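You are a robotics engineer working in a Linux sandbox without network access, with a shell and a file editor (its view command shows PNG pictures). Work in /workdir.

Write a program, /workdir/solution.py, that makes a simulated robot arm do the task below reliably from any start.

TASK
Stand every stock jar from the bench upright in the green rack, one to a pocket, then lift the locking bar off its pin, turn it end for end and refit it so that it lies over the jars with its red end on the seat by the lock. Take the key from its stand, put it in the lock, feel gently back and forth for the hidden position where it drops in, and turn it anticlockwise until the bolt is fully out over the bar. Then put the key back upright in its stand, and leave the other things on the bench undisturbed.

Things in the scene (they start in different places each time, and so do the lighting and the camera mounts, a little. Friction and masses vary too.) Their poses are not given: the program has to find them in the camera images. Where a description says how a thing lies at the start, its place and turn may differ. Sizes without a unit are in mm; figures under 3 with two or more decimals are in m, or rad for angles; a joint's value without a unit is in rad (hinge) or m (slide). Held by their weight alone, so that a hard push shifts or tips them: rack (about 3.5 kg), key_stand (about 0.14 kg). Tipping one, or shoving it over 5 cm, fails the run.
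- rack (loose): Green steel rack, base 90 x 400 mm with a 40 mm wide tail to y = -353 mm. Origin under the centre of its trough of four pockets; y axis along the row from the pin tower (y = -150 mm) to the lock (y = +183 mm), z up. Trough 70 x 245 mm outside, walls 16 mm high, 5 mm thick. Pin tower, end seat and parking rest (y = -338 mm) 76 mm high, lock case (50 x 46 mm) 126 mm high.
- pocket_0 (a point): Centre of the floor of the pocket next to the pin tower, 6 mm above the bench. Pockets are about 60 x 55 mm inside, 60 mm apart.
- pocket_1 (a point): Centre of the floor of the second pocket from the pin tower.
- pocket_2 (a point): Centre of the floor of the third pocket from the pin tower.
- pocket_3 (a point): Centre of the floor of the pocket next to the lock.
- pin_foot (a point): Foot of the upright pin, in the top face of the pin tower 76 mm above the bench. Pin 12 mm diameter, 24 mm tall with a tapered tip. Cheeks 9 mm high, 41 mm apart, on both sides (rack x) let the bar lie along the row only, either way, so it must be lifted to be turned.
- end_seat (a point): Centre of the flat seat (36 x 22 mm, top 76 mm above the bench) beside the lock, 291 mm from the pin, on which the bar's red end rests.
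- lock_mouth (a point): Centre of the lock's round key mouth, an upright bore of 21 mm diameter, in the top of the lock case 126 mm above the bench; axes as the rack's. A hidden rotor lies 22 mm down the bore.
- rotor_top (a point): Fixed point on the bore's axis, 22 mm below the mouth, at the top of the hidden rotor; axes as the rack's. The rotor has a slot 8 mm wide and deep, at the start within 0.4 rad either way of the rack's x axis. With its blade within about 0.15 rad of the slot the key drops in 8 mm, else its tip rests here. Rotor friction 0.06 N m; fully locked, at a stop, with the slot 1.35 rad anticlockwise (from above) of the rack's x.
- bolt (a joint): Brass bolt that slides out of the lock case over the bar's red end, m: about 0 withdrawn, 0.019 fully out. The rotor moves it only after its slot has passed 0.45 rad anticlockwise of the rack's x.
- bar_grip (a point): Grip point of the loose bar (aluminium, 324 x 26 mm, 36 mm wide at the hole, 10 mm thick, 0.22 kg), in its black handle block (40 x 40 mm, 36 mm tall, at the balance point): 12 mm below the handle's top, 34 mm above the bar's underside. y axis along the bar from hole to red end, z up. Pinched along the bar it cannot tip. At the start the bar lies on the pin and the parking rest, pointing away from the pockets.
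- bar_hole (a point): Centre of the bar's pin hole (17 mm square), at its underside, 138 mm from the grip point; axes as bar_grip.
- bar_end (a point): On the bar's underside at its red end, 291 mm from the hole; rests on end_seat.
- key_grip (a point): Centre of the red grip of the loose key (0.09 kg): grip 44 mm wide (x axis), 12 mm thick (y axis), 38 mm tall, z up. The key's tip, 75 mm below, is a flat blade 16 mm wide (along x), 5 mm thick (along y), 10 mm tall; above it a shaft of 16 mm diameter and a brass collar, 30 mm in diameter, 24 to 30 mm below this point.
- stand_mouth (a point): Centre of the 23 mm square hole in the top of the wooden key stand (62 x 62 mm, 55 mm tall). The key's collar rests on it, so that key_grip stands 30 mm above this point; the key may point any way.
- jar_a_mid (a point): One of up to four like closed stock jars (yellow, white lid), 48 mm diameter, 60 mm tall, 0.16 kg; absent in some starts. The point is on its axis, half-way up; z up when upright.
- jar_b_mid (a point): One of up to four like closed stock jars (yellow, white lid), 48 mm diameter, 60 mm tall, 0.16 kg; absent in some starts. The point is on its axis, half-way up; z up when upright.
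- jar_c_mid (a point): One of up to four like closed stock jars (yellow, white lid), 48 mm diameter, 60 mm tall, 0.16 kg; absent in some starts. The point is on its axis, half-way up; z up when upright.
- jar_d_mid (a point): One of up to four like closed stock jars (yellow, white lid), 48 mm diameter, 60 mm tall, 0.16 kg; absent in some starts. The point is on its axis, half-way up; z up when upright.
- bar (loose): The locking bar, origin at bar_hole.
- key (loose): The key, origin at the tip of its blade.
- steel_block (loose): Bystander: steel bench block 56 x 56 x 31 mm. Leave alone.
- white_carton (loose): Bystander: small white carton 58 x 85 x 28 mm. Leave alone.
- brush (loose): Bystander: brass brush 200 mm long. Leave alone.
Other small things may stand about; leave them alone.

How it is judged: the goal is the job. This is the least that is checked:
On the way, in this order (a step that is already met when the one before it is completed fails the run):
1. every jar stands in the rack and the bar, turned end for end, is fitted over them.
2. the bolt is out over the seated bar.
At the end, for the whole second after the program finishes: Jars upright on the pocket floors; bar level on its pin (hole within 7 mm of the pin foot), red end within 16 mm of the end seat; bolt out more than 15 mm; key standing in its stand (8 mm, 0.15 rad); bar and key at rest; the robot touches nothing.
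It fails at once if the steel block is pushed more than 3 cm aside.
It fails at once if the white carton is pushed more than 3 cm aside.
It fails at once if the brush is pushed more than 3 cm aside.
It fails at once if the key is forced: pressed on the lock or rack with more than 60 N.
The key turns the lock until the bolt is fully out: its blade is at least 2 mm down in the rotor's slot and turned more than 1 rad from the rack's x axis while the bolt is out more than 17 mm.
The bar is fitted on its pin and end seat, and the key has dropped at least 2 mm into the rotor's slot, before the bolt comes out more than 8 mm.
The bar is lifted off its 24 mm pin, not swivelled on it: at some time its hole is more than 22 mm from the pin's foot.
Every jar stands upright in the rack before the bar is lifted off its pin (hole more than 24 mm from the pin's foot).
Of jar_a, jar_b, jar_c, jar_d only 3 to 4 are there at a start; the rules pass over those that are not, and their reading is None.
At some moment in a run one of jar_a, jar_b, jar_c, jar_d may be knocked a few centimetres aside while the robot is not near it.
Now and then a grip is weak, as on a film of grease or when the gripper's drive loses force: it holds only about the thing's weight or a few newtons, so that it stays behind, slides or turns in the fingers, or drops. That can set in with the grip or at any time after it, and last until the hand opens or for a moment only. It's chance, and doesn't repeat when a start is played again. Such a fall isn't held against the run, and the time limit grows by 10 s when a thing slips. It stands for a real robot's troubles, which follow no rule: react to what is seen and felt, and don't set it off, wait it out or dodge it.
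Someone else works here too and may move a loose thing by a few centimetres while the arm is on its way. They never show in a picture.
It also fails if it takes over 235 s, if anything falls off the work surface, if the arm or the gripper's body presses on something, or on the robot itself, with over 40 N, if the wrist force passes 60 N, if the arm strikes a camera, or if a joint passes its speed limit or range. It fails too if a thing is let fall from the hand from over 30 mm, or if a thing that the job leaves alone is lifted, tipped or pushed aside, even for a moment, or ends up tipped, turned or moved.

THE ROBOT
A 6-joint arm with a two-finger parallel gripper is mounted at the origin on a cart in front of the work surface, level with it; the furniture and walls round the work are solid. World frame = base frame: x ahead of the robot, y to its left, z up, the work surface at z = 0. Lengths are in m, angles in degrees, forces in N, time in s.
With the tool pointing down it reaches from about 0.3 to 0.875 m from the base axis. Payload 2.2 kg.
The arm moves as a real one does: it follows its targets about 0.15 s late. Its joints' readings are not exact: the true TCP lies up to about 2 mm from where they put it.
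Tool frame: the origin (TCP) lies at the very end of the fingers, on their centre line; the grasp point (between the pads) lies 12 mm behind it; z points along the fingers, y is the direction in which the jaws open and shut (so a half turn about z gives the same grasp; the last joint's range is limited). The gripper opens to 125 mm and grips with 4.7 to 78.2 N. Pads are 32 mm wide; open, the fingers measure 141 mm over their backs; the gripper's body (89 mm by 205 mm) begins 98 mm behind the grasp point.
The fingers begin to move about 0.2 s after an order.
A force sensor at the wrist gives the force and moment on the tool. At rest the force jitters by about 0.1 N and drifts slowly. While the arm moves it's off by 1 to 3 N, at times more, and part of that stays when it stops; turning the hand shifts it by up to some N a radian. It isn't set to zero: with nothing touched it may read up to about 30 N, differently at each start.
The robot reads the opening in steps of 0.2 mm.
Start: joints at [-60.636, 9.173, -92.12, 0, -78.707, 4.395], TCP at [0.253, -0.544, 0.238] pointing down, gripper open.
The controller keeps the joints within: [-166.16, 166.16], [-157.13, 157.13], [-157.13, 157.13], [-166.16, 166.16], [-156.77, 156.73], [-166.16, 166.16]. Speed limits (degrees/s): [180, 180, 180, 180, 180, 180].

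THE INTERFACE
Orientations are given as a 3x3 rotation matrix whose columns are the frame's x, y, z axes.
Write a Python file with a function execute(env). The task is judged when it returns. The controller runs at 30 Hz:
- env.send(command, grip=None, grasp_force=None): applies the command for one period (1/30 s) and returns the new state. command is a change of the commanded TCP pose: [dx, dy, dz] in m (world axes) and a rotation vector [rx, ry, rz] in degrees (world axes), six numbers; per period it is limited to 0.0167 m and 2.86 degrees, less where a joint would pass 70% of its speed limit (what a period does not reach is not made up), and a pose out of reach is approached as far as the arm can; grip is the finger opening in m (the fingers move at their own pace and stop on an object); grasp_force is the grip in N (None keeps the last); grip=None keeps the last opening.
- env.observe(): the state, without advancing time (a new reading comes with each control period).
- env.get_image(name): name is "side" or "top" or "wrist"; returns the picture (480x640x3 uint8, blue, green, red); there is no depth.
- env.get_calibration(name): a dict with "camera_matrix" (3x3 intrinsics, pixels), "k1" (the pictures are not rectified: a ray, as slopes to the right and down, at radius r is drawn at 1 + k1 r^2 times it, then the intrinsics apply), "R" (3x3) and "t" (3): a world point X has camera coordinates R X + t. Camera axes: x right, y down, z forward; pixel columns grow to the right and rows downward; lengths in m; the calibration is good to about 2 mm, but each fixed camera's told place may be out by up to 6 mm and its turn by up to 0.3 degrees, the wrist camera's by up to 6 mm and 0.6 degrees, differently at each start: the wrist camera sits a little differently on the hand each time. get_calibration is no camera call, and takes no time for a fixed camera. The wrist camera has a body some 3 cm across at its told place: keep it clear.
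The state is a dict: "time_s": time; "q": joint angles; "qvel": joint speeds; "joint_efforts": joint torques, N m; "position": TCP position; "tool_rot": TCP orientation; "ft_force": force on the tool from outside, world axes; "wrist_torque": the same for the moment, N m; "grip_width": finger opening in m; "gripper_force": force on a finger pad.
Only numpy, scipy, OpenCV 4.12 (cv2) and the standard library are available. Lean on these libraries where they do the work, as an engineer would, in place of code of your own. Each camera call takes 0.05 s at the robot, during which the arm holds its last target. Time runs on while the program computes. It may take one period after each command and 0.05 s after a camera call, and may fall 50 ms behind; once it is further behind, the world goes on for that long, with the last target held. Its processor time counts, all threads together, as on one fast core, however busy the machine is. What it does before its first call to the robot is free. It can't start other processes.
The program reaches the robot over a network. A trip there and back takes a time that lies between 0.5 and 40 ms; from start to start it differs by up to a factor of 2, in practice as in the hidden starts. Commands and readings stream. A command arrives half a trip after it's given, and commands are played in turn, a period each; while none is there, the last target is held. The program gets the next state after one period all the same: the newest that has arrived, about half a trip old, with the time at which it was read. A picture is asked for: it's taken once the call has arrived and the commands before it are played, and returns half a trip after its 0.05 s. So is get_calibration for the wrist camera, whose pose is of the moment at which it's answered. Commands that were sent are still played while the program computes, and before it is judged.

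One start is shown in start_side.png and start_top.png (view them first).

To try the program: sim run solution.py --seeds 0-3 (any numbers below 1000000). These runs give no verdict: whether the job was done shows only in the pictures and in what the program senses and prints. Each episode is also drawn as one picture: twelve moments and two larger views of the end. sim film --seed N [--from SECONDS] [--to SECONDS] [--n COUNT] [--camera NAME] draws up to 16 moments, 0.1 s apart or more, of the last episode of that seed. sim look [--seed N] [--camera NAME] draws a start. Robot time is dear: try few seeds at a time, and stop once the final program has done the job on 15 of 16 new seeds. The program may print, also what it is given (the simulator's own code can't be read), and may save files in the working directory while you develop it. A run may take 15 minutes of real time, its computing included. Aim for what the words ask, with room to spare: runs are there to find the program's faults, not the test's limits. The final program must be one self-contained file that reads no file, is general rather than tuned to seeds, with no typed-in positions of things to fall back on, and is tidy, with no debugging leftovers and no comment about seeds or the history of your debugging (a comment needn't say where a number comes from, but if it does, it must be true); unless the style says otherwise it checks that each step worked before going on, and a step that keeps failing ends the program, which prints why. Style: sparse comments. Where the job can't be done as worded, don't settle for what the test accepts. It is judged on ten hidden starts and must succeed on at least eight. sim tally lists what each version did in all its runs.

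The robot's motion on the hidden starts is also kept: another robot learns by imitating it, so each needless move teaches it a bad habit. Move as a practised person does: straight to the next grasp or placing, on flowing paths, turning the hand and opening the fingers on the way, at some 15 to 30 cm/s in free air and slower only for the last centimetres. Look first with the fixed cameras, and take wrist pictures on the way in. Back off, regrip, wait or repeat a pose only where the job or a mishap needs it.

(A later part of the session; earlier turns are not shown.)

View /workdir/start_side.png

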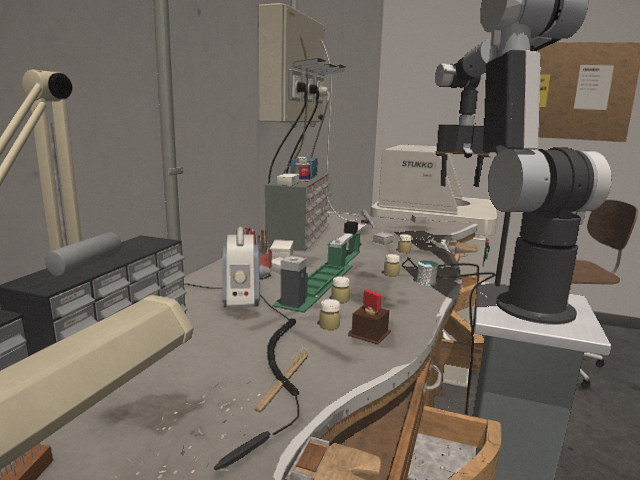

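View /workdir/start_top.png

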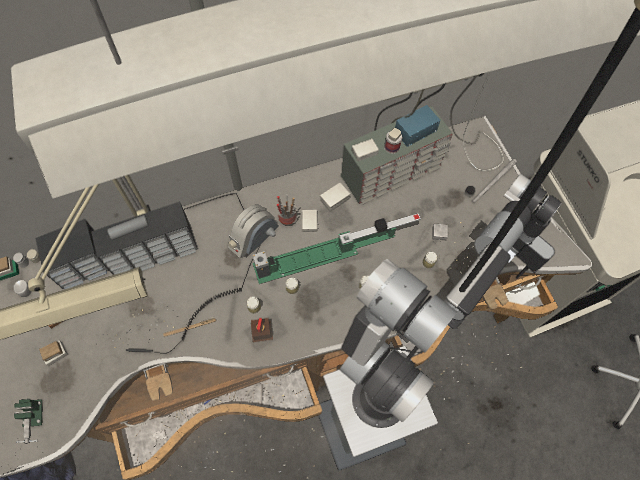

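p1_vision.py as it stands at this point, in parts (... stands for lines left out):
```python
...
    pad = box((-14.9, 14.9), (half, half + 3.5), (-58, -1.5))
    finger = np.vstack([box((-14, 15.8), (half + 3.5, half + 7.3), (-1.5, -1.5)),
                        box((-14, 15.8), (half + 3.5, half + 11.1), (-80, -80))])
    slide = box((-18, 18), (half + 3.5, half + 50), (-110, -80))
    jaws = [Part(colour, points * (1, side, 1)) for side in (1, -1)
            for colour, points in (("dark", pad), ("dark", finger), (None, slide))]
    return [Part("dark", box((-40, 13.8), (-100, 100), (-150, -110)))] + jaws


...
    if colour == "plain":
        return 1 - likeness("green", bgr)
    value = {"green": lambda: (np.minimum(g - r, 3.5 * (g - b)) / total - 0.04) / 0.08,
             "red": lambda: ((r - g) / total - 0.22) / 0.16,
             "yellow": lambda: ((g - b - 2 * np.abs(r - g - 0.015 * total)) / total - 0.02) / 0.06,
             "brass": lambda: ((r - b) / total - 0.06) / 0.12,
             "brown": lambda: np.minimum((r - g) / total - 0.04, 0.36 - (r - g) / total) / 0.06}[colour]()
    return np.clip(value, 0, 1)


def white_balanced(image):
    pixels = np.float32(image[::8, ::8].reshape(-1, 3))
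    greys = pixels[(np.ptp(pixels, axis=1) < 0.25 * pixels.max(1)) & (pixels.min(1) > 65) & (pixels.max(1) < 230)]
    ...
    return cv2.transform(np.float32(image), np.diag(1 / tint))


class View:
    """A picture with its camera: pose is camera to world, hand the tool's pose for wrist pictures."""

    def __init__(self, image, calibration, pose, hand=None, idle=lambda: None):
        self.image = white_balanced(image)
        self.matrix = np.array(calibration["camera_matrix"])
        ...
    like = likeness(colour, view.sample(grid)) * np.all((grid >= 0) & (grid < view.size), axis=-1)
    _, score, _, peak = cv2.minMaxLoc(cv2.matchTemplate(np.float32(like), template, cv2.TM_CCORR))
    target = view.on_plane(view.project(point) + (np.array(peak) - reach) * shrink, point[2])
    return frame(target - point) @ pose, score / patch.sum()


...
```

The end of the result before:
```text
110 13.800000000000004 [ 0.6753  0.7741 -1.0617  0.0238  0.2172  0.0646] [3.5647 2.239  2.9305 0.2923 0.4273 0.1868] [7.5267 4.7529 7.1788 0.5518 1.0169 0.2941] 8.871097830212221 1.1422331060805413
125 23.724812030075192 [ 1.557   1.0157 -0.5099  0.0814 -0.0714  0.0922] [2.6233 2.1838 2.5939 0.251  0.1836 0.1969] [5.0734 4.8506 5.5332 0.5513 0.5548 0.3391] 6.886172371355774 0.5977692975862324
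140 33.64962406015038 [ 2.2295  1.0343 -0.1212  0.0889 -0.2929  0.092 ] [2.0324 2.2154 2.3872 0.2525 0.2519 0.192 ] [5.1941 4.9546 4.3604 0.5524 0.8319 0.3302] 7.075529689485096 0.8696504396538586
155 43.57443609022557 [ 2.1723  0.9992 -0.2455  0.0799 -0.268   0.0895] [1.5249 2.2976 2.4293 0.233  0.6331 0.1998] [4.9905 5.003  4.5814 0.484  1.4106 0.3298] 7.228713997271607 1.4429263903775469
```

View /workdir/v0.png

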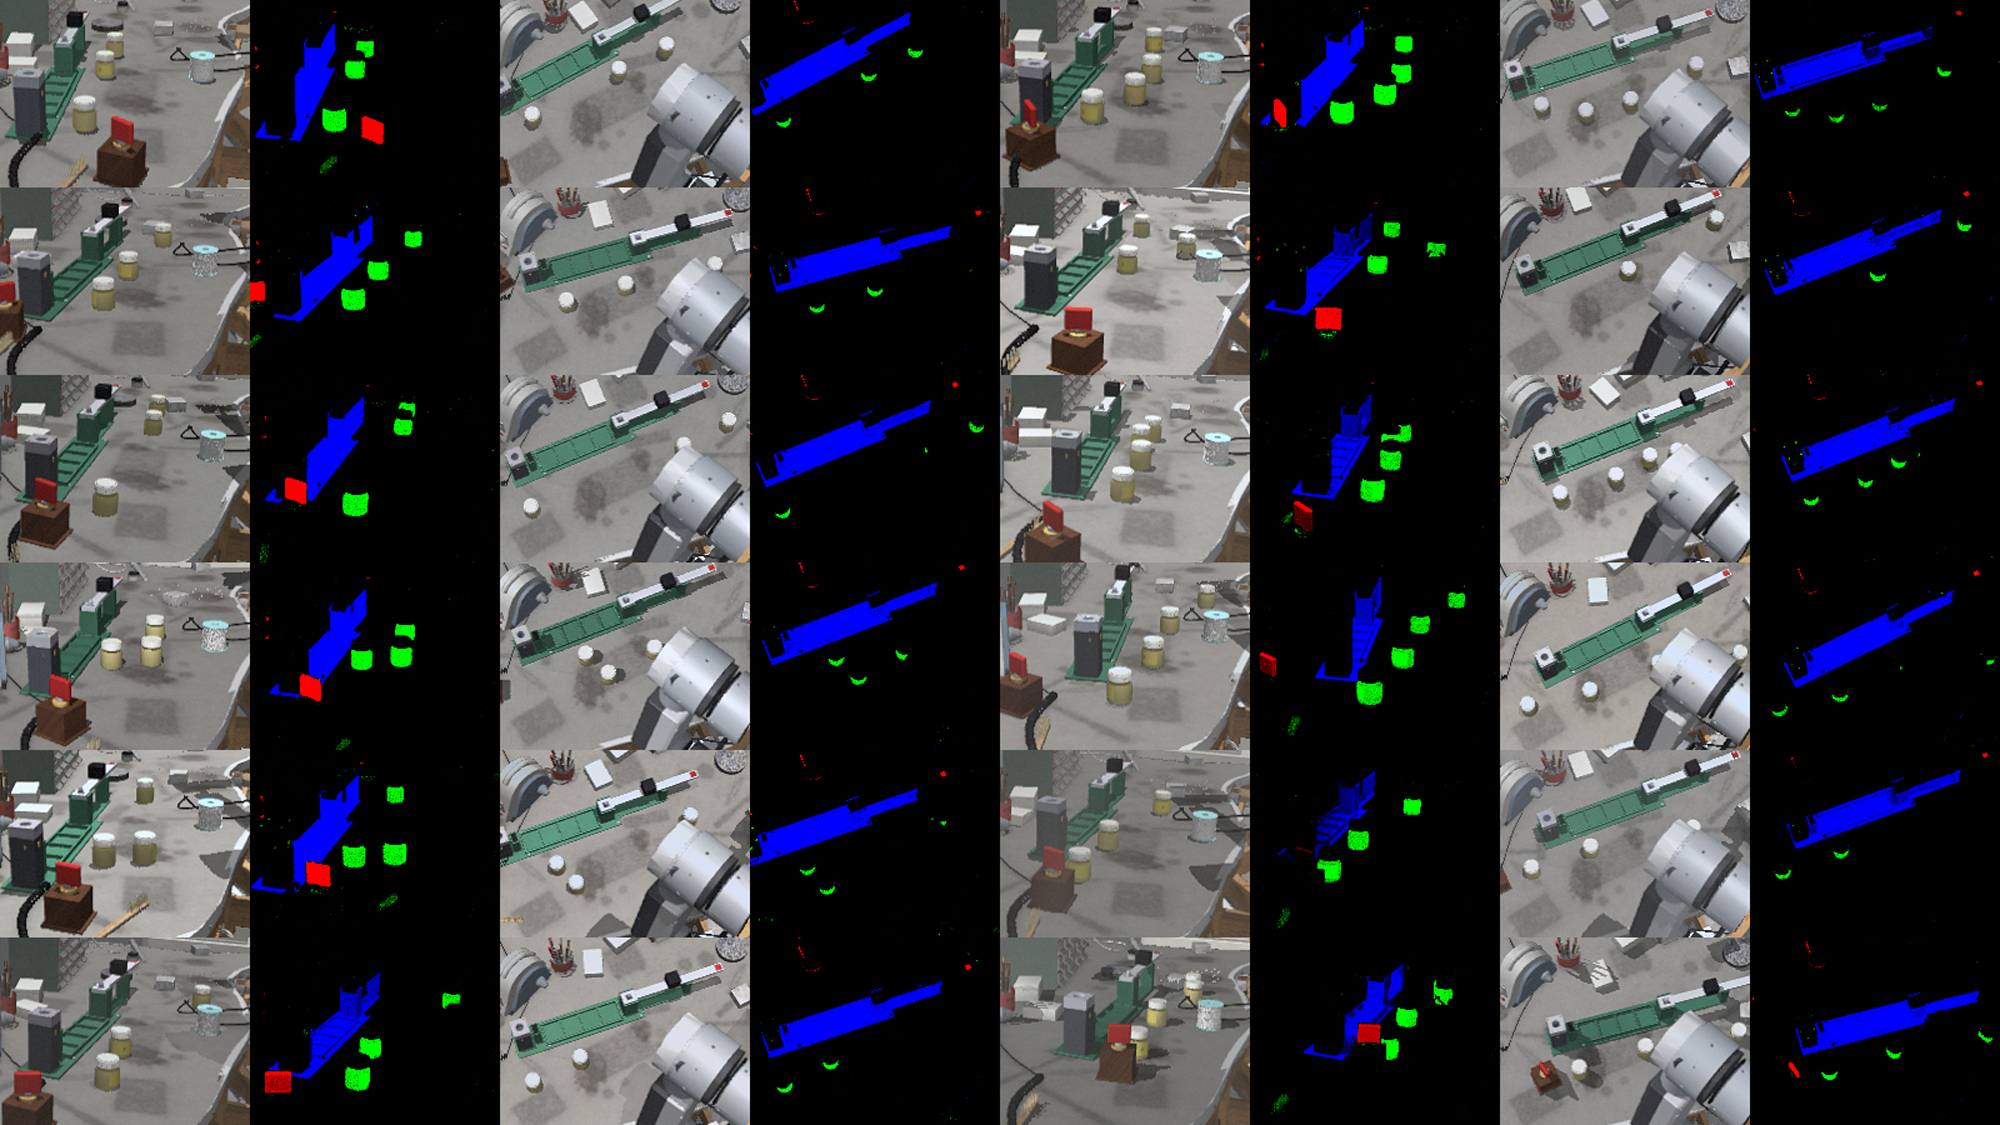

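```bash
cd /workdir; python3 - <<'E'
s=open('p1_vision.py').read()
a=s.index('def white_balanced'); b=s.index('class View')
s=s[:a]+'''def balanced(image):
    """The picture without haze and colour cast."""
    pixels = np.float32(image[::6, ::6].reshape(-1, 3))
    haze = np.clip(np.percentile(pixels.mean(1), 0.5) - 18, 0, 40)
    greys = pixels[(np.ptp(pixels, axis=1) < 0.25 * pixels.max(1)) & (pixels.min(1) > 65) & (pixels.max(1) < 230)]
    tint = np.median(greys / greys.mean(1, keepdims=True), axis=0) if len(greys) else np.ones(3)
    return np.maximum(cv2.transform(np.float32(image), np.c_[np.diag(1 / tint), np.full(3, -haze)]), 0)


'''+s[b:]
s=s.replace('white_balanced(image)','balanced(image)')
s=s.replace('((r - g) / total - 0.22) / 0.16','((r - g - 2 * np.abs(g - b)) / total - 0.1) / 0.16')
s=s.replace('np.minimum((r - g) / total - 0.04, 0.36 - (r - g) / total) / 0.06','(np.minimum(r - g, 3 * (g - b)) / total - 0.03) / 0.07')
s=s.replace('box((-40, 13.8), (-100, 100), (-150, -110))','box((-25, 24.4), (-100, 100), (-160, -126))')
s=s.replace('(half + 3.5, half + 50), (-110, -80))','(half + 3.5, half + 50), (-126, -80))')
s=s.replace('''def snap(''','''def snap(''').replace("score / patch.sum()","float(score / patch.sum())")
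open('p1_vision.py','w').write(s)
E
cat > p2_arm.py <<'E'


# ---------------------------------------------------------------- arm

PERIOD = 1 / 30
LAG = 0.15
SPEED = 0.22
TURN_RATE = 50 * DEG
FLIP = np.diag([1.0, -1.0, -1.0, 1.0])


class Slip(Exception):
    """The held thing is no longer where it should be in the hand."""


def hand_pose(place):
    """The tool's pose at a place (x, y, z, yaw, pitch about the jaw axis)."""
    return level(place[:3], place[3]) @ FLIP @ frame(rotvec=(0, place[4], 0))


def wrist_angle(point, yaw):
    """The last joint's angle with the tool pointing down."""
    return np.arctan2(point[1], point[0]) + np.arcsin(0.046 / np.hypot(point[0], point[1])) - yaw


def ease(u):
    u = np.clip(u, 0, 1)
    return u * u * (3 - 2 * u)


def swell(u):
    return np.sin(np.pi * np.clip(u, 0, 1)) ** 2


def duration(change):
    distance, turn = np.linalg.norm(change[:3]), np.linalg.norm(change[3:])
    return max(distance / SPEED + min(0.3, 2.5 * distance ** 0.5), turn / TURN_RATE + 0.2)


def rise(height):
    return np.array([0, 0, height, 0, 0.0])


Stroke = namedtuple("Stroke", "change start time shape")


class Arm:
    """Moves the tool along the sum of overlapping smooth strokes, so that paths flow and can be bent."""

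    def __init__(self, env):
        self.env = env
        self.state = env.observe()
        self.base = np.array([*self.state["position"], heading(self.pose), 0.0])
        self.sent = self.base.copy()
        self.trim = np.zeros(5)
        self.trail = [self.base.copy()] * 10
        self.strokes = []
        self.clock = 0.0
        self.opening, self.squeeze = self.state["grip_width"], 40.0
        self.held_width = None
        self.in_contact = False
        self.last_step = time.process_time()
        self.wrenches = [self.wrench()]
        self.tare()

    @property
    def pose(self):
        pose = np.eye(4)
        pose[:3, :3], pose[:3, 3] = self.state["tool_rot"], self.state["position"]
        return pose

    @property
    def target(self):
        return self.base + sum(s.change * s.shape((self.clock - s.start) / s.time) for s in self.strokes)

    @property
    def goal(self):
        return self.base + sum(s.change * s.shape(1.0) for s in self.strokes)

    def remaining(self, axes=range(5)):
        return max([s.start + s.time - self.clock for s in self.strokes if s.change[list(axes)].any()], default=0.0)

    def wrench(self):
        return np.array([self.state["ft_force"], self.state["wrist_torque"]]) @ self.pose[:3, :3]

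    def tare(self):
        self.zero = np.median(self.wrenches, axis=0)

    def felt(self):
        """Force and moment since the last tare, in world axes."""
        return (self.wrenches[-1] - self.zero) @ self.pose[:3, :3].T

    def step(self):
        self.clock += PERIOD
        target = self.target
        for stroke in [s for s in self.strokes if s.start + s.time <= self.clock]:
            self.base = self.base + stroke.change * stroke.shape(1.0)
        self.strokes = [s for s in self.strokes if s.start + s.time > self.clock]
        change = target + self.trim - self.sent
        change /= max(1, np.linalg.norm(change[:3]) / 0.016, np.linalg.norm(change[3:]) / (2.8 * DEG))
        turn = hand_pose(self.sent + change)[:3, :3] @ hand_pose(self.sent)[:3, :3].T
        self.state = self.env.send([*change[:3], *Rotation.from_matrix(turn).as_rotvec(degrees=True)],
                                   grip=self.opening, grasp_force=self.squeeze)
        self.last_step = time.process_time()
        self.sent = self.sent + change
        self.wrenches = self.wrenches[-5:] + [self.wrench()]
        self.trail = self.trail[1:] + [target]
        self.learn_trim()
        if self.held_width is not None and self.state["grip_width"] < self.held_width - 5 * MM:
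            self.held_width = None
            raise Slip("it left the fingers")

    def learn_trim(self):
        """While the tool creeps through free air, take out the steady gap between target and reading."""
        spread = np.ptp(self.trail, axis=0)
        if not self.in_contact and np.all(spread < [1.5 * MM, 1.5 * MM, 12 * MM, DEG, DEG]):
            late = (self.trail[-5] + self.trail[-6]) / 2
            self.trim[:3] = np.clip(self.trim[:3] + 0.1 * (late[:3] - self.state["position"]), -7 * MM, 7 * MM)

    def keep_moving(self):
        """Called during long computations, so that the arm does not stall."""
        if self.strokes and time.process_time() - self.last_step > 0.6 * PERIOD:
            self.step()

    def stroke(self, change, seconds=None, delay=0.0, shape=ease):
        self.strokes.append(Stroke(change, self.clock + delay, seconds or duration(change), shape))

    def run(self, leaving=0.0, axes=range(5)):
        while self.remaining(axes) > leaving:
            self.step()

    def wait(self, seconds):
        for _ in range(round(seconds / PERIOD)):
            self.step()

    def brake(self):
        """Drop all planned motion and come smoothly to rest."""
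        velocity = (self.trail[-1] - self.trail[-2]) / PERIOD
        self.base, self.strokes = self.target, []
        self.stroke(0.1 * velocity, 0.2, shape=lambda u: 1 - (1 - min(u, 1)) ** 2)

    def lower(self, height, creep, speed, force, moment=np.inf):
        """Go down to a height, the last stretch slowly; stop on contact and say whether there was one."""
        self.stroke(rise(height + creep - self.goal[2]))
        self.run(leaving=0.2)
        gone, ticks, touched = 0.0, 0, False
        while not touched and (gone < creep + LAG * speed):
            advance = speed * PERIOD * min(1, (ticks + 1) / 5)
            self.base = self.base + rise(-min(advance, max(0, creep - gone)))
            gone, ticks = gone + advance, ticks + 1
            self.step()
            push, twist = self.felt()
            touched = push[2] > force or np.linalg.norm(twist[:2]) > moment
        if touched:
            self.base, self.strokes = self.target, []
            self.base[2] = self.state["position"][2]
        return touched

    def close(self, width, force):
        """Shut the fingers and say whether they hold something of the expected width."""
        self.opening, self.squeeze, self.in_contact = 0.0, force, True
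        widths = []
        while len(widths) < 10 or (np.ptp(widths[-3:]) > 0.3 * MM and len(widths) < 60):
            self.step()
            widths.append(self.state["grip_width"])
        if abs(widths[-1] - width) > 5 * MM:
            return False
        self.held_width = widths[-1]
        return True

    def release(self, opening):
        self.held_width, self.opening = None, opening
        start = self.state["grip_width"]
        for _ in range(30):
            self.step()
            if self.state["grip_width"] > min(start + 6 * MM, opening - MM):
                break
        self.in_contact = False
E
cat > p3_task.py <<'E'


# ---------------------------------------------------------------- the job

POCKETS = [np.array([0, y, 0.036]) for y in (-0.09, -0.03, 0.03, 0.09)]
PIN_FOOT = np.array([0, -0.150, 0.076])
ROTOR_TOP = np.array([0, 0.183, 0.104])
BAR_HANDLE = np.array([0, 0.138, 0.028])
KEY_GRIP = np.array([0, 0, 0.075])
KEY_IN_STAND = np.array([0, 0, 0.010])
ROTOR_STOP = 1.35
TRAVEL_HEIGHT = 0.075
TRIES = 5

# centre: the model point to be gripped about; depth: how far the fingertips go below it
Kind = namedtuple("Kind", "name model width opening force centre depth")
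A_JAR = Kind("jar", JAR, 0.048, 0.074, 35.0, np.zeros(3), 0.003)
THE_BAR = Kind("bar", BAR, 0.040, 0.064, 70.0, BAR_HANDLE, 0.014)
THE_KEY = Kind("key", KEY, 0.012, 0.034, 50.0, KEY_GRIP, 0.015)

# A held thing can slide along the pads and turn about the jaw axis, and little else.
IN_HAND = np.array([0.004, 0.0005, 0.006, 0.003, 0.08, 0.003])


def corners(model):
    return np.vstack([part.points for part in model])


def top_points(model):
    """A grid of points over the top of each part, to stand for the model as an obstacle."""
    grids = []
    for part in model:
        low, high = part.points.min(0), part.points.max(0)
        xs, ys = [np.linspace(low[i], high[i], int((high[i] - low[i]) / 0.02) + 2) for i in (0, 1)]
        grids.append([(x, y, high[2]) for x in xs for y in ys])
    return np.vstack(grids)


def hand_boxes(opening):
    half = opening / MM / 2
    return [box((-16, 16), (-half - 11, half + 11), (-80, 0)),
            box((-20, 20), (-half - 50, half + 50), (-110, -80)),
            box((-45, 45), (-103, 103), (-200, -110)),
            box((50, 95), (-15, 30), (-225, -183))]


def needed_height(place, solids, obstacles, margin):
    """The lowest tool height at a place at which solids, given in the tool frame, clear the obstacles."""
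    local = apply(inverse(level((*place[:2], 0), place[3])), obstacles)
    height = 0.0
    for solid in solids:
        points = apply(hand_pose([0, 0, 0, 0, place[4]]), solid)
        low, high = points.min(0), points.max(0)
        under = np.all((local[:, :2] > low[:2] - margin) & (local[:, :2] < high[:2] + margin), axis=1)
        height = max(height, local[under, 2].max(initial=0) - low[2])
    return height


class Job:
    def __init__(self, env):
        self.env = env
        self.arm = Arm(env)
        self.calibrations = {name: env.get_calibration(name) for name in ("top", "side", "wrist")}
        self.mount = inverse(self.arm.pose) @ self.told_pose("wrist")
        self.rack = self.bar = self.key = self.stand = None
        self.jars, self.filled = [], set()
        self.held, self.in_hand = None, None

    # ---- seeing

    def told_pose(self, name):
        pose = np.eye(4)
        pose[:3, :3], pose[:3, 3] = self.calibrations[name]["R"], self.calibrations[name]["t"]
        return inverse(pose)

    def fixed_view(self, name):
        return View(self.env.get_image(name), self.calibrations[name], self.told_pose(name), idle=self.arm.keep_moving)

    def wrist_view(self):
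        arm = self.arm
        hand, opening, before = arm.pose, arm.state["grip_width"], arm.state["time_s"]
        image = self.env.get_image("wrist")
        after = self.env.observe()
        share = np.clip(1 - 0.05 / max(after["time_s"] - before, 0.05), 0, 1)
        hand[:3, 3] += share * (after["position"] - hand[:3, 3])
        view = View(image, self.calibrations["wrist"], hand @ self.mount, hand, arm.keep_moving)
        view.cover(hand_model(opening), hand)
        return view

    def calibrate_wrist_camera(self):
        """Find how the camera really sits on the hand, from the outline of the fingers."""
        view = self.wrist_view()
        view.covers = []
        spread = np.array([0.003] * 3 + [0.005] * 3)
        found = fit(view, hand_model(self.arm.state["grip_width"]), view.hand, spread, (20, 10, 4, 2))
        if found.support < 0.5:
            raise Failure("the wrist camera cannot make out the fingers")
        self.mount = inverse(found.pose) @ view.pose

    def survey(self):
        top, side = self.fixed_view("top"), self.fixed_view("side")
        trials = [snap(top, RACK, level((*point[:2], 0), yaw), "green", 0.12)
                  for point in blobs(top, "green", 0.01, (0.01, 0.1)) for yaw in np.arange(-180, 180, 6) * DEG]
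        pose, score = max(trials, key=lambda trial: trial[1], default=(None, 0))
        if score < 0.3:
            raise Failure("the rack is not to be seen")
        self.rack = fit(top, RACK, pose, ON_BENCH, (5, 3, 2)).pose
        self.bar = self.rack @ level(PIN_FOOT, np.pi)
        self.spot_key(top) or self.spot_key(side)
        self.spot_jars(top)
        self.spot_jars(side)

    def spot_key(self, view):
        """Look all over a picture for a red grip that stands on a brown block."""
        best = 0.25
        for point in blobs(view, "red", 0.085, (2e-4, 3e-3)):
            key, red = search(view, KEY, level((*point[:2], 0.01)), "red", 0.015, range(0, 180, 15), KEY_GRIP)
            stand, brown = search(view, STAND, level((*key[:2, 3], 0)), "brown", 0.01, (0, 30, 60), 0.03 * UP)
            if min(red, brown) > best:
                best, self.key, self.stand = min(red, brown), key, stand
        return best > 0.25

    def racked_jars(self):
        return [self.rack @ level(POCKETS[i]) for i in self.filled]

    def spot_jars(self, view):
        """Add the jars that a fixed camera shows and that are not yet known."""
        for point in blobs(view, "yellow", 0.025, (1e-4, 6e-3)):
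            pose, score = snap(view, JAR, level((*point[:2], 0.03)), "yellow", 0.04)
            found = fit(view, JAR, pose, STANDING, (3, 2))
            known = [origin(jar) for jar in self.jars + self.racked_jars()]
            if score > 0.3 and found.support > 0.45 and all(apart(origin(found.pose), k) > 0.055 for k in known):
                self.jars.append(found.pose)

    def see_jars(self, view):
        """Bring the list of loose jars up to date with a wrist picture."""
        seen, unseen = [], []
        for jar in self.jars:
            if view.shows(apply(jar, JAR[1].points)).mean() < 0.7:
                unseen.append(jar)
            elif (found := fit(view, JAR, jar, STANDING, (12, 6, 3))).support > 0.55:
                seen.append(found.pose)
        for point in blobs(view, "yellow", 0.025, (1e-4, 6e-3)):
            if all(apart(point, origin(jar)) > 0.035 for jar in seen + self.racked_jars()):
                pose, _ = snap(view, JAR, level((*point[:2], 0.03)), "yellow", 0.03)
                found = fit(view, JAR, pose, STANDING, (8, 5, 3))
                if found.support > 0.55 and found.edges > 30:
                    seen.append(found.pose)
        self.jars = []
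        for jar in seen + unseen:
            if all(apart(origin(jar), origin(other)) > 0.04 for other in self.jars + self.racked_jars()):
                self.jars.append(jar)

    def see_rack(self, view):
        covers = list(view.covers)
        for jar in self.racked_jars() + self.jars:
            view.cover(JAR, jar)
        if self.held is not THE_BAR:
            view.cover(BAR, self.bar)
        found = fit(view, RACK, self.rack, ON_BENCH / 3, (10, 3))
        if found.support < 0.5:
            view.covers = covers
            pose, _ = search(view, RACK, self.rack, "green", 0.06, range(-12, 13, 3))
            found = fit(view, RACK, pose, ON_BENCH, (12, 6, 3))
        view.covers = covers
        if found.support < 0.5:
            return False
        if apart(apply(self.bar, np.zeros(3)), apply(self.rack, PIN_FOOT)) < 0.01:
            self.bar = found.pose @ inverse(self.rack) @ self.bar
        self.rack = found.pose
        return True

    def see_bar(self, view):
        found = fit(view, BAR, self.bar, ON_BENCH / 2, (10, 5, 3), BAR_HANDLE)
        if found.support > 0.5:
            self.bar = found.pose
        return found.support > 0.5

    def see_key(self, view):
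        found = fit(view, KEY, self.key, ON_BENCH, (6, 3), KEY_GRIP)
        if found.support < 0.7:
            pose, _ = search(view, KEY, self.key, "red", 0.07, range(-90, 90, 15), KEY_GRIP)
            found = fit(view, KEY, pose, ON_BENCH, (8, 4, 3), KEY_GRIP)
        if found.support > 0.6:
            self.key = found.pose
        return found.support > 0.6

    def see_stand(self, view):
        found = fit(view, STAND, self.stand, ON_BENCH, (8, 3))
        if found.support < 0.6:
            pose, _ = search(view, STAND, self.stand, "brown", 0.07, range(-45, 45, 10), 0.03 * UP)
            found = fit(view, STAND, pose, ON_BENCH, (10, 5, 3))
        if found.support > 0.5:
            self.stand = found.pose
        return found.support > 0.5

    def see_held(self, view):
        """Measure how the thing sits in the hand; it then hides what lies behind it."""
        kind = self.held
        for reaches in ((6, 3), (30, 15, 6, 3)):
            found = fit(view, kind.model, view.hand @ self.in_hand, IN_HAND, reaches, kind.centre, view.hand[:3, :3])
            if found.support > 0.5:
                self.in_hand = inverse(view.hand) @ found.pose
                view.cover(kind.model, found.pose)
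                return
        raise Slip("it is not seen in the hand")

    # ---- moving

    def obstacles(self, ignore=None):
        things = [(RACK, self.rack), (BAR, self.bar), (KEY, self.key), (STAND, self.stand)]
        things += [(JAR, jar) for jar in self.jars + self.racked_jars()]
        carried = self.held.model if self.held in (THE_BAR, THE_KEY) else None
        return np.vstack([apply(pose, top_points(model)) for model, pose in things
                          if pose is not None and pose is not ignore and model is not carried])

    def fly(self, goal, bow=np.zeros(2)):
        """Start a flowing move up, over whatever is in the way and down to goal, or as low as is safe."""
        arm = self.arm
        start, goal = arm.goal, np.array(goal, float)
        solids = hand_boxes(max(arm.opening, arm.state["grip_width"]))
        if self.held:
            solids.append(apply(self.in_hand, corners(self.held.model)))
        across, bow = (goal - start) * (1, 1, 0, 1, 1), np.array([*bow, 0, 0, 0])
        seconds = duration(across)
        u = np.linspace(0, 1, 25)
        path = start + np.outer(ease(u), across) + np.outer(swell(u), bow)
        obstacles = self.obstacles()
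        need = np.array([needed_height(place, solids, obstacles, 0.008) + 0.012 for place in path])
        hang = needed_height(start, solids, -UP[None], 0)
        from_start, to_goal = [np.linalg.norm((path - end) * (1, 1, 0, 0.1, 0.1), axis=1) for end in (start, goal)]
        need = np.maximum(need, hang + np.minimum(TRAVEL_HEIGHT, 1.5 * np.minimum(from_start, to_goal)))
        need[from_start < MM] = 0
        goal[2] = max(goal[2], need[-1])
        top = max(need.max(), start[2], goal[2])
        up, down = rise(top - start[2]), rise(goal[2] - top)

        def heights(stroke, begin, length):
            return stroke[2] * ease((u * seconds - begin) / length)

        up_time = duration(up) if need.max() > start[2] else max(seconds, duration(up))
        lead = next(t for t in np.linspace(0, up_time, 15) if np.all(start[2] + heights(up, -t, up_time) > need - MM))
        begin = next(t for t in np.linspace(0, seconds, 25)
                     if np.all(top + heights(down, t, max(duration(down), seconds - t)) > need - MM))
        pending = arm.remaining([2])
        arm.stroke(up, up_time)
        lead = max(lead, 0.7 * pending)
        arm.stroke(across, seconds, lead)
        arm.stroke(bow, seconds, lead, swell)
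        arm.stroke(down, max(duration(down), seconds - begin), lead + begin)

    def steer(self, goal):
        """Bend the move under way so that it ends over goal; returns the size of the correction."""
        change = (goal - self.arm.goal) * (1, 1, 0, 1, 1)
        self.arm.stroke(change, max(duration(change), self.arm.remaining([0, 1, 3])))
        return np.linalg.norm(change * (1, 1, 0, 0.1, 0.1))

    def approach(self, aim, hover, look, bow=np.zeros(2)):
        """Fly to hover over the place that aim() gives, correcting it from wrist pictures on the way in."""
        arm = self.arm
        self.fly(aim() + rise(hover), bow)
        arm.run(0.4, axes=[0, 1, 3])
        misses = 0
        for picture in range(8):
            if look(self.wrist_view()):
                goal = aim()
                if apart(goal, arm.goal) > 0.012 or goal[2] + hover > arm.goal[2] + 4 * MM:
                    arm.run(0.1, axes=[0, 1, 3])
                    self.fly(goal + rise(hover))
                elif self.steer(goal) < 2.5 * MM and picture:
                    return goal
            elif (misses := misses + 1) == 3:
                break
            arm.wait(0.1)
            arm.run(0.0, axes=[0, 1, 3])
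        return None

    def nearest_yaw(self, point, yaw, preferred):
        """Of the two equal grips at yaw, the one nearer to preferred that the last joint allows."""
        options = [y for y in wrap(yaw, np.pi) + np.pi * np.arange(-1, 2) if abs(wrist_angle(point, y)) < 150 * DEG]
        return min(options, key=lambda y: abs(y - preferred))

    def place_for(self, point, yaw, anchor, upright):
        """The place at which the held thing's anchor is at point and its axis upright is vertical."""
        axis = self.in_hand[:3, :3] @ upright
        place = np.array([0, 0, 0, yaw, np.arctan2(axis[0], -axis[2])])
        place[:3] = point - apply(hand_pose(place) @ self.in_hand, anchor)
        return place

    def take(self, kind, locate, yaw, look):
        """Grip the thing at locate() with the hand turned to yaw(); says whether the fingers have it."""
        arm = self.arm

        def aim():
            return np.array([*(apply(locate(), kind.centre) - kind.depth * UP), yaw(), 0])

        arm.opening = kind.opening
        top = apply(locate(), corners(kind.model))[:, 2].max()
        goal = self.approach(aim, top + 0.02 - aim()[2], look)
        if goal is None:
            return False
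        arm.tare()
        blocked = arm.lower(goal[2], 0.0, 0.03, 8.0)
        arm.run(0.12)
        if not blocked and arm.close(kind.width, kind.force):
            self.held, self.in_hand = kind, inverse(arm.pose) @ locate()
            self.in_hand[1, 3] -= apply(self.in_hand, kind.centre)[1]
            return True
        self.let_go(kind)
        return False

    def let_go(self, kind, height=0.0):
        """Open the fingers and start to draw the hand up, at least to height."""
        arm = self.arm
        arm.release(kind.opening)
        self.held = None
        arm.stroke(rise(max(0.06, height - arm.goal[2])))

    def attempt(self, what, action):
        """Repeat an action until it says that it worked."""
        for _ in range(TRIES):
            try:
                if action():
                    return
                print(f"{what}: did not work, trying again")
            except Slip as slip:
                print(f"{what}: {slip}")
                self.arm.brake()
                self.let_go(self.held)
                self.arm.run()
        raise Failure(f"{what} failed {TRIES} times")

    # ---- jars

    def rack_jars(self):
        while len(self.filled) < len(POCKETS):
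            if not self.jars:
                self.spot_jars(self.fixed_view("side"))
                self.spot_jars(self.fixed_view("top"))
            if not self.jars:
                break
            self.attempt("racking a jar", self.rack_jar)
        if len(self.filled) < 3:
            raise Failure(f"only {len(self.filled)} jars were found")

    def jar_yaw(self, jar):
        """The turn of the hand nearest to that for the pockets which leaves room round the fingers."""
        placing = self.nearest_yaw(origin(self.rack), heading(self.rack) + np.pi / 2, self.arm.goal[3])
        solids, obstacles = hand_boxes(A_JAR.opening), self.obstacles(ignore=jar)
        for margin in (0.012, 0.006, 0.0):
            for turn in sorted(range(-90, 91, 15), key=abs):
                place = np.array([*origin(jar), placing + turn * DEG, 0])
                if (abs(wrist_angle(place, place[3])) < 150 * DEG
                        and needed_height(place, solids, obstacles, margin) < place[2] - 2 * A_JAR.depth):
                    return place[3]
        return placing

    def rack_jar(self):
        if not self.jars:
            return True
        arm = self.arm
        jar = min(self.jars, key=lambda j: origin(j)[1] * np.sign(origin(self.rack)[1] + 1))

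        def look_at_jar(view):
            nonlocal jar
            self.see_jars(view)
            near = [j for j in self.jars if apart(origin(j), origin(jar)) < 0.08]
            if near:
                jar = min(near, key=lambda j: apart(origin(j), origin(jar)))
            return bool(near)

        if not self.take(A_JAR, lambda: jar, lambda: self.jar_yaw(jar), look_at_jar):
            return False
        self.jars = [j for j in self.jars if j is not jar]
        free = [i for i in range(len(POCKETS)) if i not in self.filled]
        pocket = min(free, key=lambda i: apart(apply(self.rack, POCKETS[i]), origin(jar)))
        grip_yaw = arm.goal[3]

        def aim():
            point = apply(self.rack, POCKETS[pocket])
            yaw = self.nearest_yaw(point, heading(self.rack) + np.pi / 2, grip_yaw)
            return self.place_for(point, yaw, np.zeros(3), UP)

        def look_at_rack(view):
            self.see_held(view)
            return self.see_rack(view)

        goal = self.approach(aim, 0.03, look_at_rack)
        if goal is None:
            raise Failure("the rack was lost from sight")
        arm.tare()
        arm.lower(goal[2] - 1.5 * MM, 0.008, 0.025, 4.0)
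        self.let_go(A_JAR)
        arm.run(0.25)
        self.filled.add(pocket)
        view = self.wrist_view()
        found = fit(view, JAR, self.rack @ level(POCKETS[pocket]), STANDING)
        print("jar check", found[1:], apply(inverse(self.rack), origin(found.pose)))
        self.see_jars(view)
        return True

    # ---- bar

    def refit_bar(self):
        arm = self.arm

        def look_at_bar(view):
            self.see_rack(view)
            return self.see_bar(view)

        if not self.take(THE_BAR, lambda: self.bar, lambda: wrap(heading(self.bar) + np.pi / 2), look_at_bar):
            return False
        self.in_hand = self.squared(self.in_hand, BAR_HANDLE)

        def aim():
            yaw = heading(self.rack) + wrap(heading(hand_pose(np.zeros(5)) @ self.in_hand)) * -1
            return self.place_for(apply(self.rack, PIN_FOOT), yaw, np.zeros(3), UP)

        def look_at_rack(view):
            self.see_held(view)
            return self.see_rack(view)

        goal = self.approach(aim, 0.036, look_at_rack, bow=-0.08 * self.rack[:2, 0])
        if goal is None:
            raise Failure("the rack was lost from sight")
        arm.run()
        arm.tare()
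        touched = arm.lower(goal[2] - 2 * MM, 0.028, 0.025, 5.0)
        print("bar", touched, arm.pose[2, 3] - goal[2])
        self.bar = arm.pose @ self.in_hand
        self.let_go(THE_BAR)
        arm.run(0.2)
        print(self.see_bar(self.wrist_view()), origin(inverse(self.rack) @ self.bar), heading(inverse(self.rack) @ self.bar))
        return True

    @staticmethod
    def squared(in_hand, centre):
        """A flat-sided thing after the pads have turned it square to themselves."""
        turn = frame(rotvec=-wrap(heading(in_hand), np.pi / 2) * UP)
        return frame(apply(in_hand, centre)) @ turn @ frame(-apply(in_hand, centre)) @ in_hand

    # ---- key

    def take_key(self):
        def look(view):
            if not self.see_key(view):
                return False
            self.stand = level((*self.key[:2, 3], 0), heading(self.stand))
            view.cover(KEY, self.key)
            self.see_stand(view)
            return True

        def yaw():
            return self.nearest_yaw(origin(self.key), heading(self.key), heading(self.rack))

        if not self.take(THE_KEY, lambda: self.key, yaw, look):
            return False
        self.in_hand = self.squared(self.in_hand, KEY_GRIP)
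        self.stand_yaw = self.arm.goal[3]
        return True

    def lock(self):
        arm = self.arm
        if not self.take_key():
            return False

        def aim():
            return self.place_for(apply(self.rack, ROTOR_TOP), heading(self.rack) - 0.3, np.zeros(3), UP)

        def look(view):
            self.see_held(view)
            return self.see_rack(view)

        goal = self.approach(aim, 0.034, look)
        if goal is None:
            raise Failure("the lock was lost from sight")
        arm.run()
        arm.tare()
        touched = arm.lower(goal[2] - 0.011, 0.038, 0.018, 3.0)
        arm.in_contact = True
        print("key", touched, arm.pose[2, 3] - goal[2])
        self.turn_key(goal[2])
        return True

    def turn_key(self, rest_height):
        arm = self.arm
        angle = -0.3
        for tick in range(400):
            push, twist = arm.felt()
            depth = rest_height - arm.pose[2, 3]
            rate = 0.35 if depth < 4 * MM else 0.7
            angle += rate * PERIOD
            arm.base = arm.base + [0, 0, np.clip((push[2] - 3) * 0.003, -0.012, 0.02) * PERIOD, rate * PERIOD, 0]
            arm.step()
            if tick % 3 == 0:
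                print(tick, round(angle, 2), round(heading(arm.pose) - heading(self.rack), 3), round(depth * 1000, 2),
                      round((rest_height - arm.base[2]) * 1000, 2), push.round(1), twist.round(2))
            if twist[2] < -0.3 or angle > 1.8 or (depth < 4 * MM and angle > 0.5):
                break
        arm.base[3] = heading(arm.pose)
        arm.stroke(np.array([0, 0, 0, -0.1, 0]))
        arm.run()
        arm.in_contact = False

    def return_key(self):
        arm = self.arm

        def aim():
            return self.place_for(apply(self.stand, KEY_IN_STAND), self.stand_yaw, np.zeros(3), UP)

        def look(view):
            self.see_held(view)
            return self.see_stand(view)

        goal = self.approach(aim, 0.057, look)
        if goal is None:
            raise Failure("the key stand was lost from sight")
        arm.run()
        arm.tare()
        touched = arm.lower(goal[2] - 1.5 * MM, 0.05, 0.035, 3.0)
        print("stand", touched, arm.pose[2, 3] - goal[2])
        self.key = arm.pose @ self.in_hand
        self.let_go(THE_KEY)
        arm.run()
        print(self.see_key(self.wrist_view()), origin(inverse(self.stand) @ self.key))
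        return True

    def run(self):
        self.calibrate_wrist_camera()
        self.survey()
        self.rack_jars()
        self.attempt("refitting the bar", self.refit_bar)
        self.attempt("turning the lock", self.lock)
        self.attempt("putting the key back", self.return_key)


def execute(env):
    try:
        Job(env).run()
        print("done")
    except Failure as failure:
        print("stopped:", failure)
E
cat >> p1_vision.py <<'E'


def search(view, model, pose, colour, span, turns, anchor=(0, 0, 0)):
    """The best snap over several turns, in degrees, about the vertical through anchor."""
    point = apply(pose, anchor)
    return max((snap(view, model, level(point, turn * DEG) @ frame(-point) @ pose, colour, span, anchor)
                for turn in turns), key=lambda trial: trial[1])
E
cat > devtail.py <<'E'


# ---- development logging
import pickle, traceback, os, builtins
np.set_printoptions(precision=4, suppress=True, linewidth=200)
LOG = dict(states=[], views=[], fits=[])
_fit, _execute, _step, _init = fit, execute, Arm.step, View.__init__
NAMES = {id(m): n for n, m in dict(JAR=JAR, RACK=RACK, BAR=BAR, KEY=KEY, STAND=STAND).items()}
def fit(view, model, pose, *a, **k):
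    f = _fit(view, model, pose, *a, **k)
    LOG['fits'].append((view.idx, NAMES.get(id(model), 'HAND'), pose, f.pose, float(f.support), int(f.edges)))
    return f
def _vinit(self, image, calibration, pose, *a, **k):
    _init(self, image, calibration, pose, *a, **k)
    self.idx = len(LOG['views'])
    LOG['views'].append(dict(im=image, c=calibration, pose=pose, hand=self.hand, t=ENV.observe()['time_s'], w=ENV.observe()['grip_width']))
View.__init__ = _vinit
def _astep(self):
    try: _step(self)
    finally: LOG['states'].append((self.state, self.trail[-1], self.trim.copy(), self.felt(), self.opening))
Arm.step = _astep
def print(*a): builtins.print(f"[{ENV.observe()['time_s']:.1f}]", *a)
def execute(env):
    global ENV
    ENV = env
    tag = '%.4f' % env.get_calibration('top')['t'][0] + '_%.4f' % env.get_calibration('side')['t'][0]
    try: _execute(env)
    except Exception: builtins.print(traceback.format_exc())
    builtins.print('log', tag)
    pickle.dump(LOG, open(f'/workdir/data/log_{tag}.pkl', 'wb'))
E
cat > build.sh <<'E'
cat p1_vision.py p2_arm.py p3_task.py > solution.py; cat solution.py devtail.py > dev.py
E
sh build.sh; python3 t3.py | grep -v "^ *0\." | cut -c1-110 | head -120
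```

```text
hand (np.float64(0.9583333333333334), np.int64(138)) [2.7187 4.8258 0.2838] [-0.0397 -0.0429  0.2104] 0.05
 rack 60 [(6, 0.78), (-168, 0.65), (-174, 0.65), (12, 0.65)] [0.5994 0.1462 0.    ] 7.8 (np.float64(0.84615384
   jar 0.7 [ 0.5412 -0.1793] [ 0.5396 -0.1784] 0.9 23
   jar 0.69 [ 0.5213 -0.0167] [ 0.5209 -0.0154] 0.77 20
   jar 0.63 [0.4838 0.2744] [0.4839 0.2715] 0.92 22
   jar 0.71 [ 0.5429 -0.1984] [ 0.5447 -0.1949] 0.75 23
   jar 0.9 [ 0.5276 -0.0304] [ 0.5277 -0.0296] 0.95 31
   jar 0.82 [0.4886 0.2609] [0.4888 0.2607] 0.78 35
   key [ 0.6605 -0.2856] 150 0.25 0.0
   key [0.7917 0.1129] 165 0.23 0.09
   key [0.7237 0.0942] 90 0.32 0.05
   key [0.3693 0.4282] 150 0.78 0.68
hand (np.float64(0.9349593495934959), np.int64(138)) [ 3.6573 -1.8336  1.2728] [-0.3489 -0.0704  0.2201] 0.03
 rack 60 [(-6, 0.72), (0, 0.72), (-180, 0.66), (174, 0.64)] [0.5893 0.0749 0.    ] -3.0 (np.float64(0.75), np.
   jar 0.73 [0.4691 0.003 ] [0.4692 0.0047] 1.0 23
   jar 0.56 [0.4774 0.1862] [0.477  0.1861] 0.92 22
   jar 0.81 [ 0.4325 -0.2467] [ 0.4308 -0.2355] 0.94 28
   jar 0.87 [0.4618 0.0281] [0.4604 0.0315] 0.95 34
   jar 0.85 [0.4698 0.2026] [0.4684 0.2076] 1.0 39
   key [0.7972 0.0986] 0 0.24 0.12
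   key [0.7381 0.0981] 60 0.4 0.07
   key [ 0.5763 -0.3675] 150 0.26 0.0
   key [0.6178 0.3581] 30 0.77 0.68
hand (np.float64(0.9491525423728814), np.int64(135)) [-0.0153  0.6181  1.9752] [-0.0687 -0.0122  0.1638] 0.03
 rack 60 [(6, 0.74), (0, 0.68), (-174, 0.66), (-180, 0.62)] [0.5891 0.1049 0.    ] 3.9 (np.float64(0.6875), np
   jar 0.62 [ 0.5024 -0.3679] [ 0.4989 -0.3642] 0.92 22
   jar 0.63 [0.4453 0.2898] [0.4444 0.2893] 1.0 23
   jar 0.52 [ 0.4805 -0.2432] [ 0.4747 -0.2153] 0.89 27
   jar 0.83 [ 0.4773 -0.2245] [ 0.4749 -0.2157] 0.89 27
   jar 0.84 [0.4489 0.2822] [0.4469 0.2882] 0.8 37
   key [0.7965 0.0979] 0 0.23 0.11
   key [ 0.6356 -0.3436] 150 0.24 0.0
   key [0.7355 0.09  ] 75 0.35 0.07
   key [0.5095 0.4186] 165 0.68 0.77
hand (np.float64(0.9504132231404959), np.int64(138)) [ 5.0903  0.6234 -1.2622] [ 0.3886 -0.214  -0.1413] 0.03
 rack 60 [(0, 0.78), (-180, 0.66), (6, 0.65), (-174, 0.65)] [0.6107 0.0837 0.    ] 1.6 (np.float64(0.733333333
   jar 0.52 [ 0.4575 -0.0937] [ 0.4555 -0.0942] 0.71 19
   jar 0.69 [0.5122 0.1046] [0.5136 0.1043] 1.0 23
   jar 0.71 [0.4311 0.0622] [0.4309 0.063 ] 1.0 23
   jar 0.63 [ 0.4522 -0.0842] [ 0.4503 -0.0716] 0.67 25
   jar 0.87 [0.4287 0.0754] [0.426  0.0783] 0.9 34
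   jar 0.82 [0.5082 0.1158] [0.5091 0.1196] 1.0 37
   key [ 0.6379 -0.3664] 150 0.23 0.0
   key [0.7456 0.1049] 45 0.37 0.07
   key [0.5161 0.4108] 165 0.82 0.68
hand (np.float64(1.0), np.int64(127)) [-3.9283 -0.8334 -2.9504] [ 0.1223 -0.1065 -0.2207] 0.04
 rack 60 [(0, 0.79), (-180, 0.66), (-174, 0.63), (-6, 0.61)] [0.5908 0.1526 0.    ] 0.2 (np.float64(0.71428571
   jar 0.19 [ 0.4878 -0.2348] [ 0.4858 -0.2346] 0.5 14
   jar 0.1 [ 0.2291 -0.7183] [ 0.2199 -0.7128] 0.17 6
   jar 0.51 [0.4855 0.1992] [0.4809 0.2004] 1.0 23
   jar 0.16 [0.5076 0.4332] [0.5113 0.4342] 0.08 7
   jar 0.54 [0.4037 0.1655] [0.4035 0.1664] 1.0 23
   jar 0.75 [ 0.4902 -0.238 ] [ 0.4883 -0.2252] 0.76 25
   jar 0.81 [0.4073 0.1633] [0.4066 0.1696] 0.79 34
   jar 0.77 [0.4847 0.1985] [0.4837 0.2029] 0.76 33
   key [0.7287 0.081 ] 90 0.27 0.06
   key [0.7301 0.096 ] 75 0.28 0.06
   key [ 0.6002 -0.2917] 135 0.27 0.0
   key [0.4754 0.4352] 0 0.68 0.69
hand (np.float64(0.9615384615384616), np.int64(124)) [-1.2293  0.5343 -5.4048] [-0.0879  0.0296  0.3046] 0.03
 rack 60 [(0, 0.74), (-6, 0.69), (-180, 0.65), (174, 0.62)] [0.5614 0.0921 0.    ] -2.4 (np.float64(0.8), np.i
   jar 0.58 [0.4495 0.1415] [0.4484 0.1408] 1.0 23
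   jar 0.15 [0.5411 0.4939] [0.5308 0.4786] 0.18 6
   jar 0.69 [0.4334 0.2916] [0.4319 0.2907] 1.0 24
   jar 0.58 [ 0.3425 -0.2415] [ 0.3428 -0.2364] 0.58 19
   jar 0.77 [0.4589 0.1434] [0.4582 0.1519] 0.79 30
   jar 0.81 [0.4413 0.2949] [0.4394 0.3021] 0.85 39
   key [0.721 0.081] 90 0.3 0.1
   key [ 0.5453 -0.3449] 120 0.26 0.0
   key [0.509 0.488] 15 0.67 0.75
hand (np.float64(0.9426229508196722), np.int64(138)) [ 0.7017 -1.2034  3.7393] [-0.094  -0.0263  0.1953] 0.03
 rack 60 [(0, 0.7), (-180, 0.59), (6, 0.59), (-174, 0.58)] [0.6016 0.0954 0.    ] 1.7 (np.float64(0.7333333333
   jar 0.62 [ 0.4815 -0.2564] [ 0.4794 -0.256 ] 1.0 22
   jar 0.53 [ 0.4342 -0.031 ] [ 0.4326 -0.0292] 0.91 21
   jar 0.52 [0.4958 0.2276] [0.4946 0.2273] 1.0 23
   jar 0.58 [0.4395 0.108 ] [0.439  0.1079] 1.0 23
   jar 0.87 [ 0.476  -0.2659] [ 0.4737 -0.2538] 0.93 28
   jar 0.85 [0.435  0.1109] [0.436  0.1076] 1.0 37
   jar 0.87 [0.4361 0.104 ] [0.436  0.1073] 1.0 37
   jar 0.88 [0.4939 0.2265] [0.4935 0.2284] 0.92 37
   key [ 0.618  -0.3499] 120 0.25 0.0
   key [0.5478 0.4103] 135 0.66 0.52
hand (np.float64(0.9576271186440678), np.int64(136)) [-0.03    2.8317  0.5579] [0.1194 0.2209 0.3319] 0.03
 rack 60 [(0, 0.78), (-180, 0.64), (-174, 0.61), (-6, 0.6)] [0.5971 0.0552 0.    ] -0.1 (np.float64(0.61538461
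   jar 0.66 [ 0.5392 -0.3604] [ 0.5367 -0.3592] 0.8 19
   jar 0.66 [ 0.4938 -0.0451] [ 0.4926 -0.0435] 1.0 23
   jar 0.22 [0.4797 0.4338] [0.4797 0.4338] 0.0 0
   jar 0.78 [ 0.5342 -0.3631] [ 0.5336 -0.3614] 0.81 24
   jar 0.6 [ 0.3785 -0.2225] [ 0.3759 -0.216 ] 0.76 24
   jar 0.84 [ 0.491  -0.0481] [ 0.4892 -0.0435] 0.78 29
   key [ 0.6035 -0.3936] 120 0.25 0.0
   key [0.4441 0.4269] 15 0.6 0.69
hand (np.float64(0.9344262295081968), np.int64(137)) [ 1.5967 -1.2341  1.5565] [ 0.209  -0.5661  0.0693] 0.03
 rack 60 [(6, 0.8), (-174, 0.65), (-168, 0.63), (0, 0.61)] [0.5873 0.0403 0.    ] 5.9 (np.float64(0.8461538461
   jar 0.68 [ 0.4923 -0.0883] [ 0.4922 -0.0849] 1.0 23
   jar 0.61 [0.4626 0.0291] [0.4614 0.0316] 1.0 23
   jar 0.65 [0.4574 0.2055] [0.4565 0.2053] 1.0 23
   jar 0.58 [ 0.4771 -0.1323] [ 0.473  -0.1283] 0.58 22
   jar 0.79 [0.4568 0.0536] [0.4533 0.0643] 0.94 34
   jar 0.84 [0.4475 0.2267] [0.4463 0.2305] 0.88 37
   key [ 0.638  -0.3973] 150 0.26 0.0
   key [0.7413 0.0962] 60 0.33 0.08
   key [0.491  0.4852] 150 0.73 0.7
hand (np.float64(0.95), np.int64(137)) [1.8508 3.243  0.8512] [ 0.3815 -0.0542 -0.2695] 0.03
 rack 60 [(6, 0.78), (-174, 0.64), (-168, 0.63), (0, 0.6)] [0.543  0.0335 0.    ] 6.1 (np.float64(0.7857142857
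   jar 0.25 [ 0.3505 -0.3376] [ 0.349  -0.3384] 0.67 19
   jar 0.56 [0.4098 0.1252] [0.4086 0.1237] 1.0 23
   jar 0.55 [0.4357 0.3072] [0.4344 0.307 ] 1.0 23
   jar 0.75 [ 0.3497 -0.3618] [ 0.352  -0.3613] 0.83 24
   jar 0.82 [ 0.4152 -0.1239] [ 0.4146 -0.118 ] 0.94 30
   jar 0.87 [0.413  0.1019] [0.4115 0.1055] 0.91 35
   jar 0.86 [0.4381 0.2882] [0.4362 0.293 ] 0.92 41
   key [ 0.5957 -0.4143] 105 0.26 0.0
   key [0.7338 0.0984] 45 0.36 0.08
   key [0.6039 0.3855] 150 0.75 0.65
hand (np.float64(0.9322033898305084), np.int64(133)) [ 4.0167  4.3709 -3.4937] [-0.1378 -0.2043  0.2158] 0.04
 rack 60 [(0, 0.75), (-180, 0.62), (-6, 0.62), (-174, 0.6)] [ 0.5934 -0.0115  0.    ] -1.4 (np.float64(0.69230
   jar 0.59 [0.4949 0.0773] [0.4952 0.0771] 1.0 24
   jar 0.63 [0.5022 0.2634] [0.5016 0.2631] 0.9 22
   jar 0.85 [ 0.4328 -0.2235] [ 0.4311 -0.2094] 0.88 26
```

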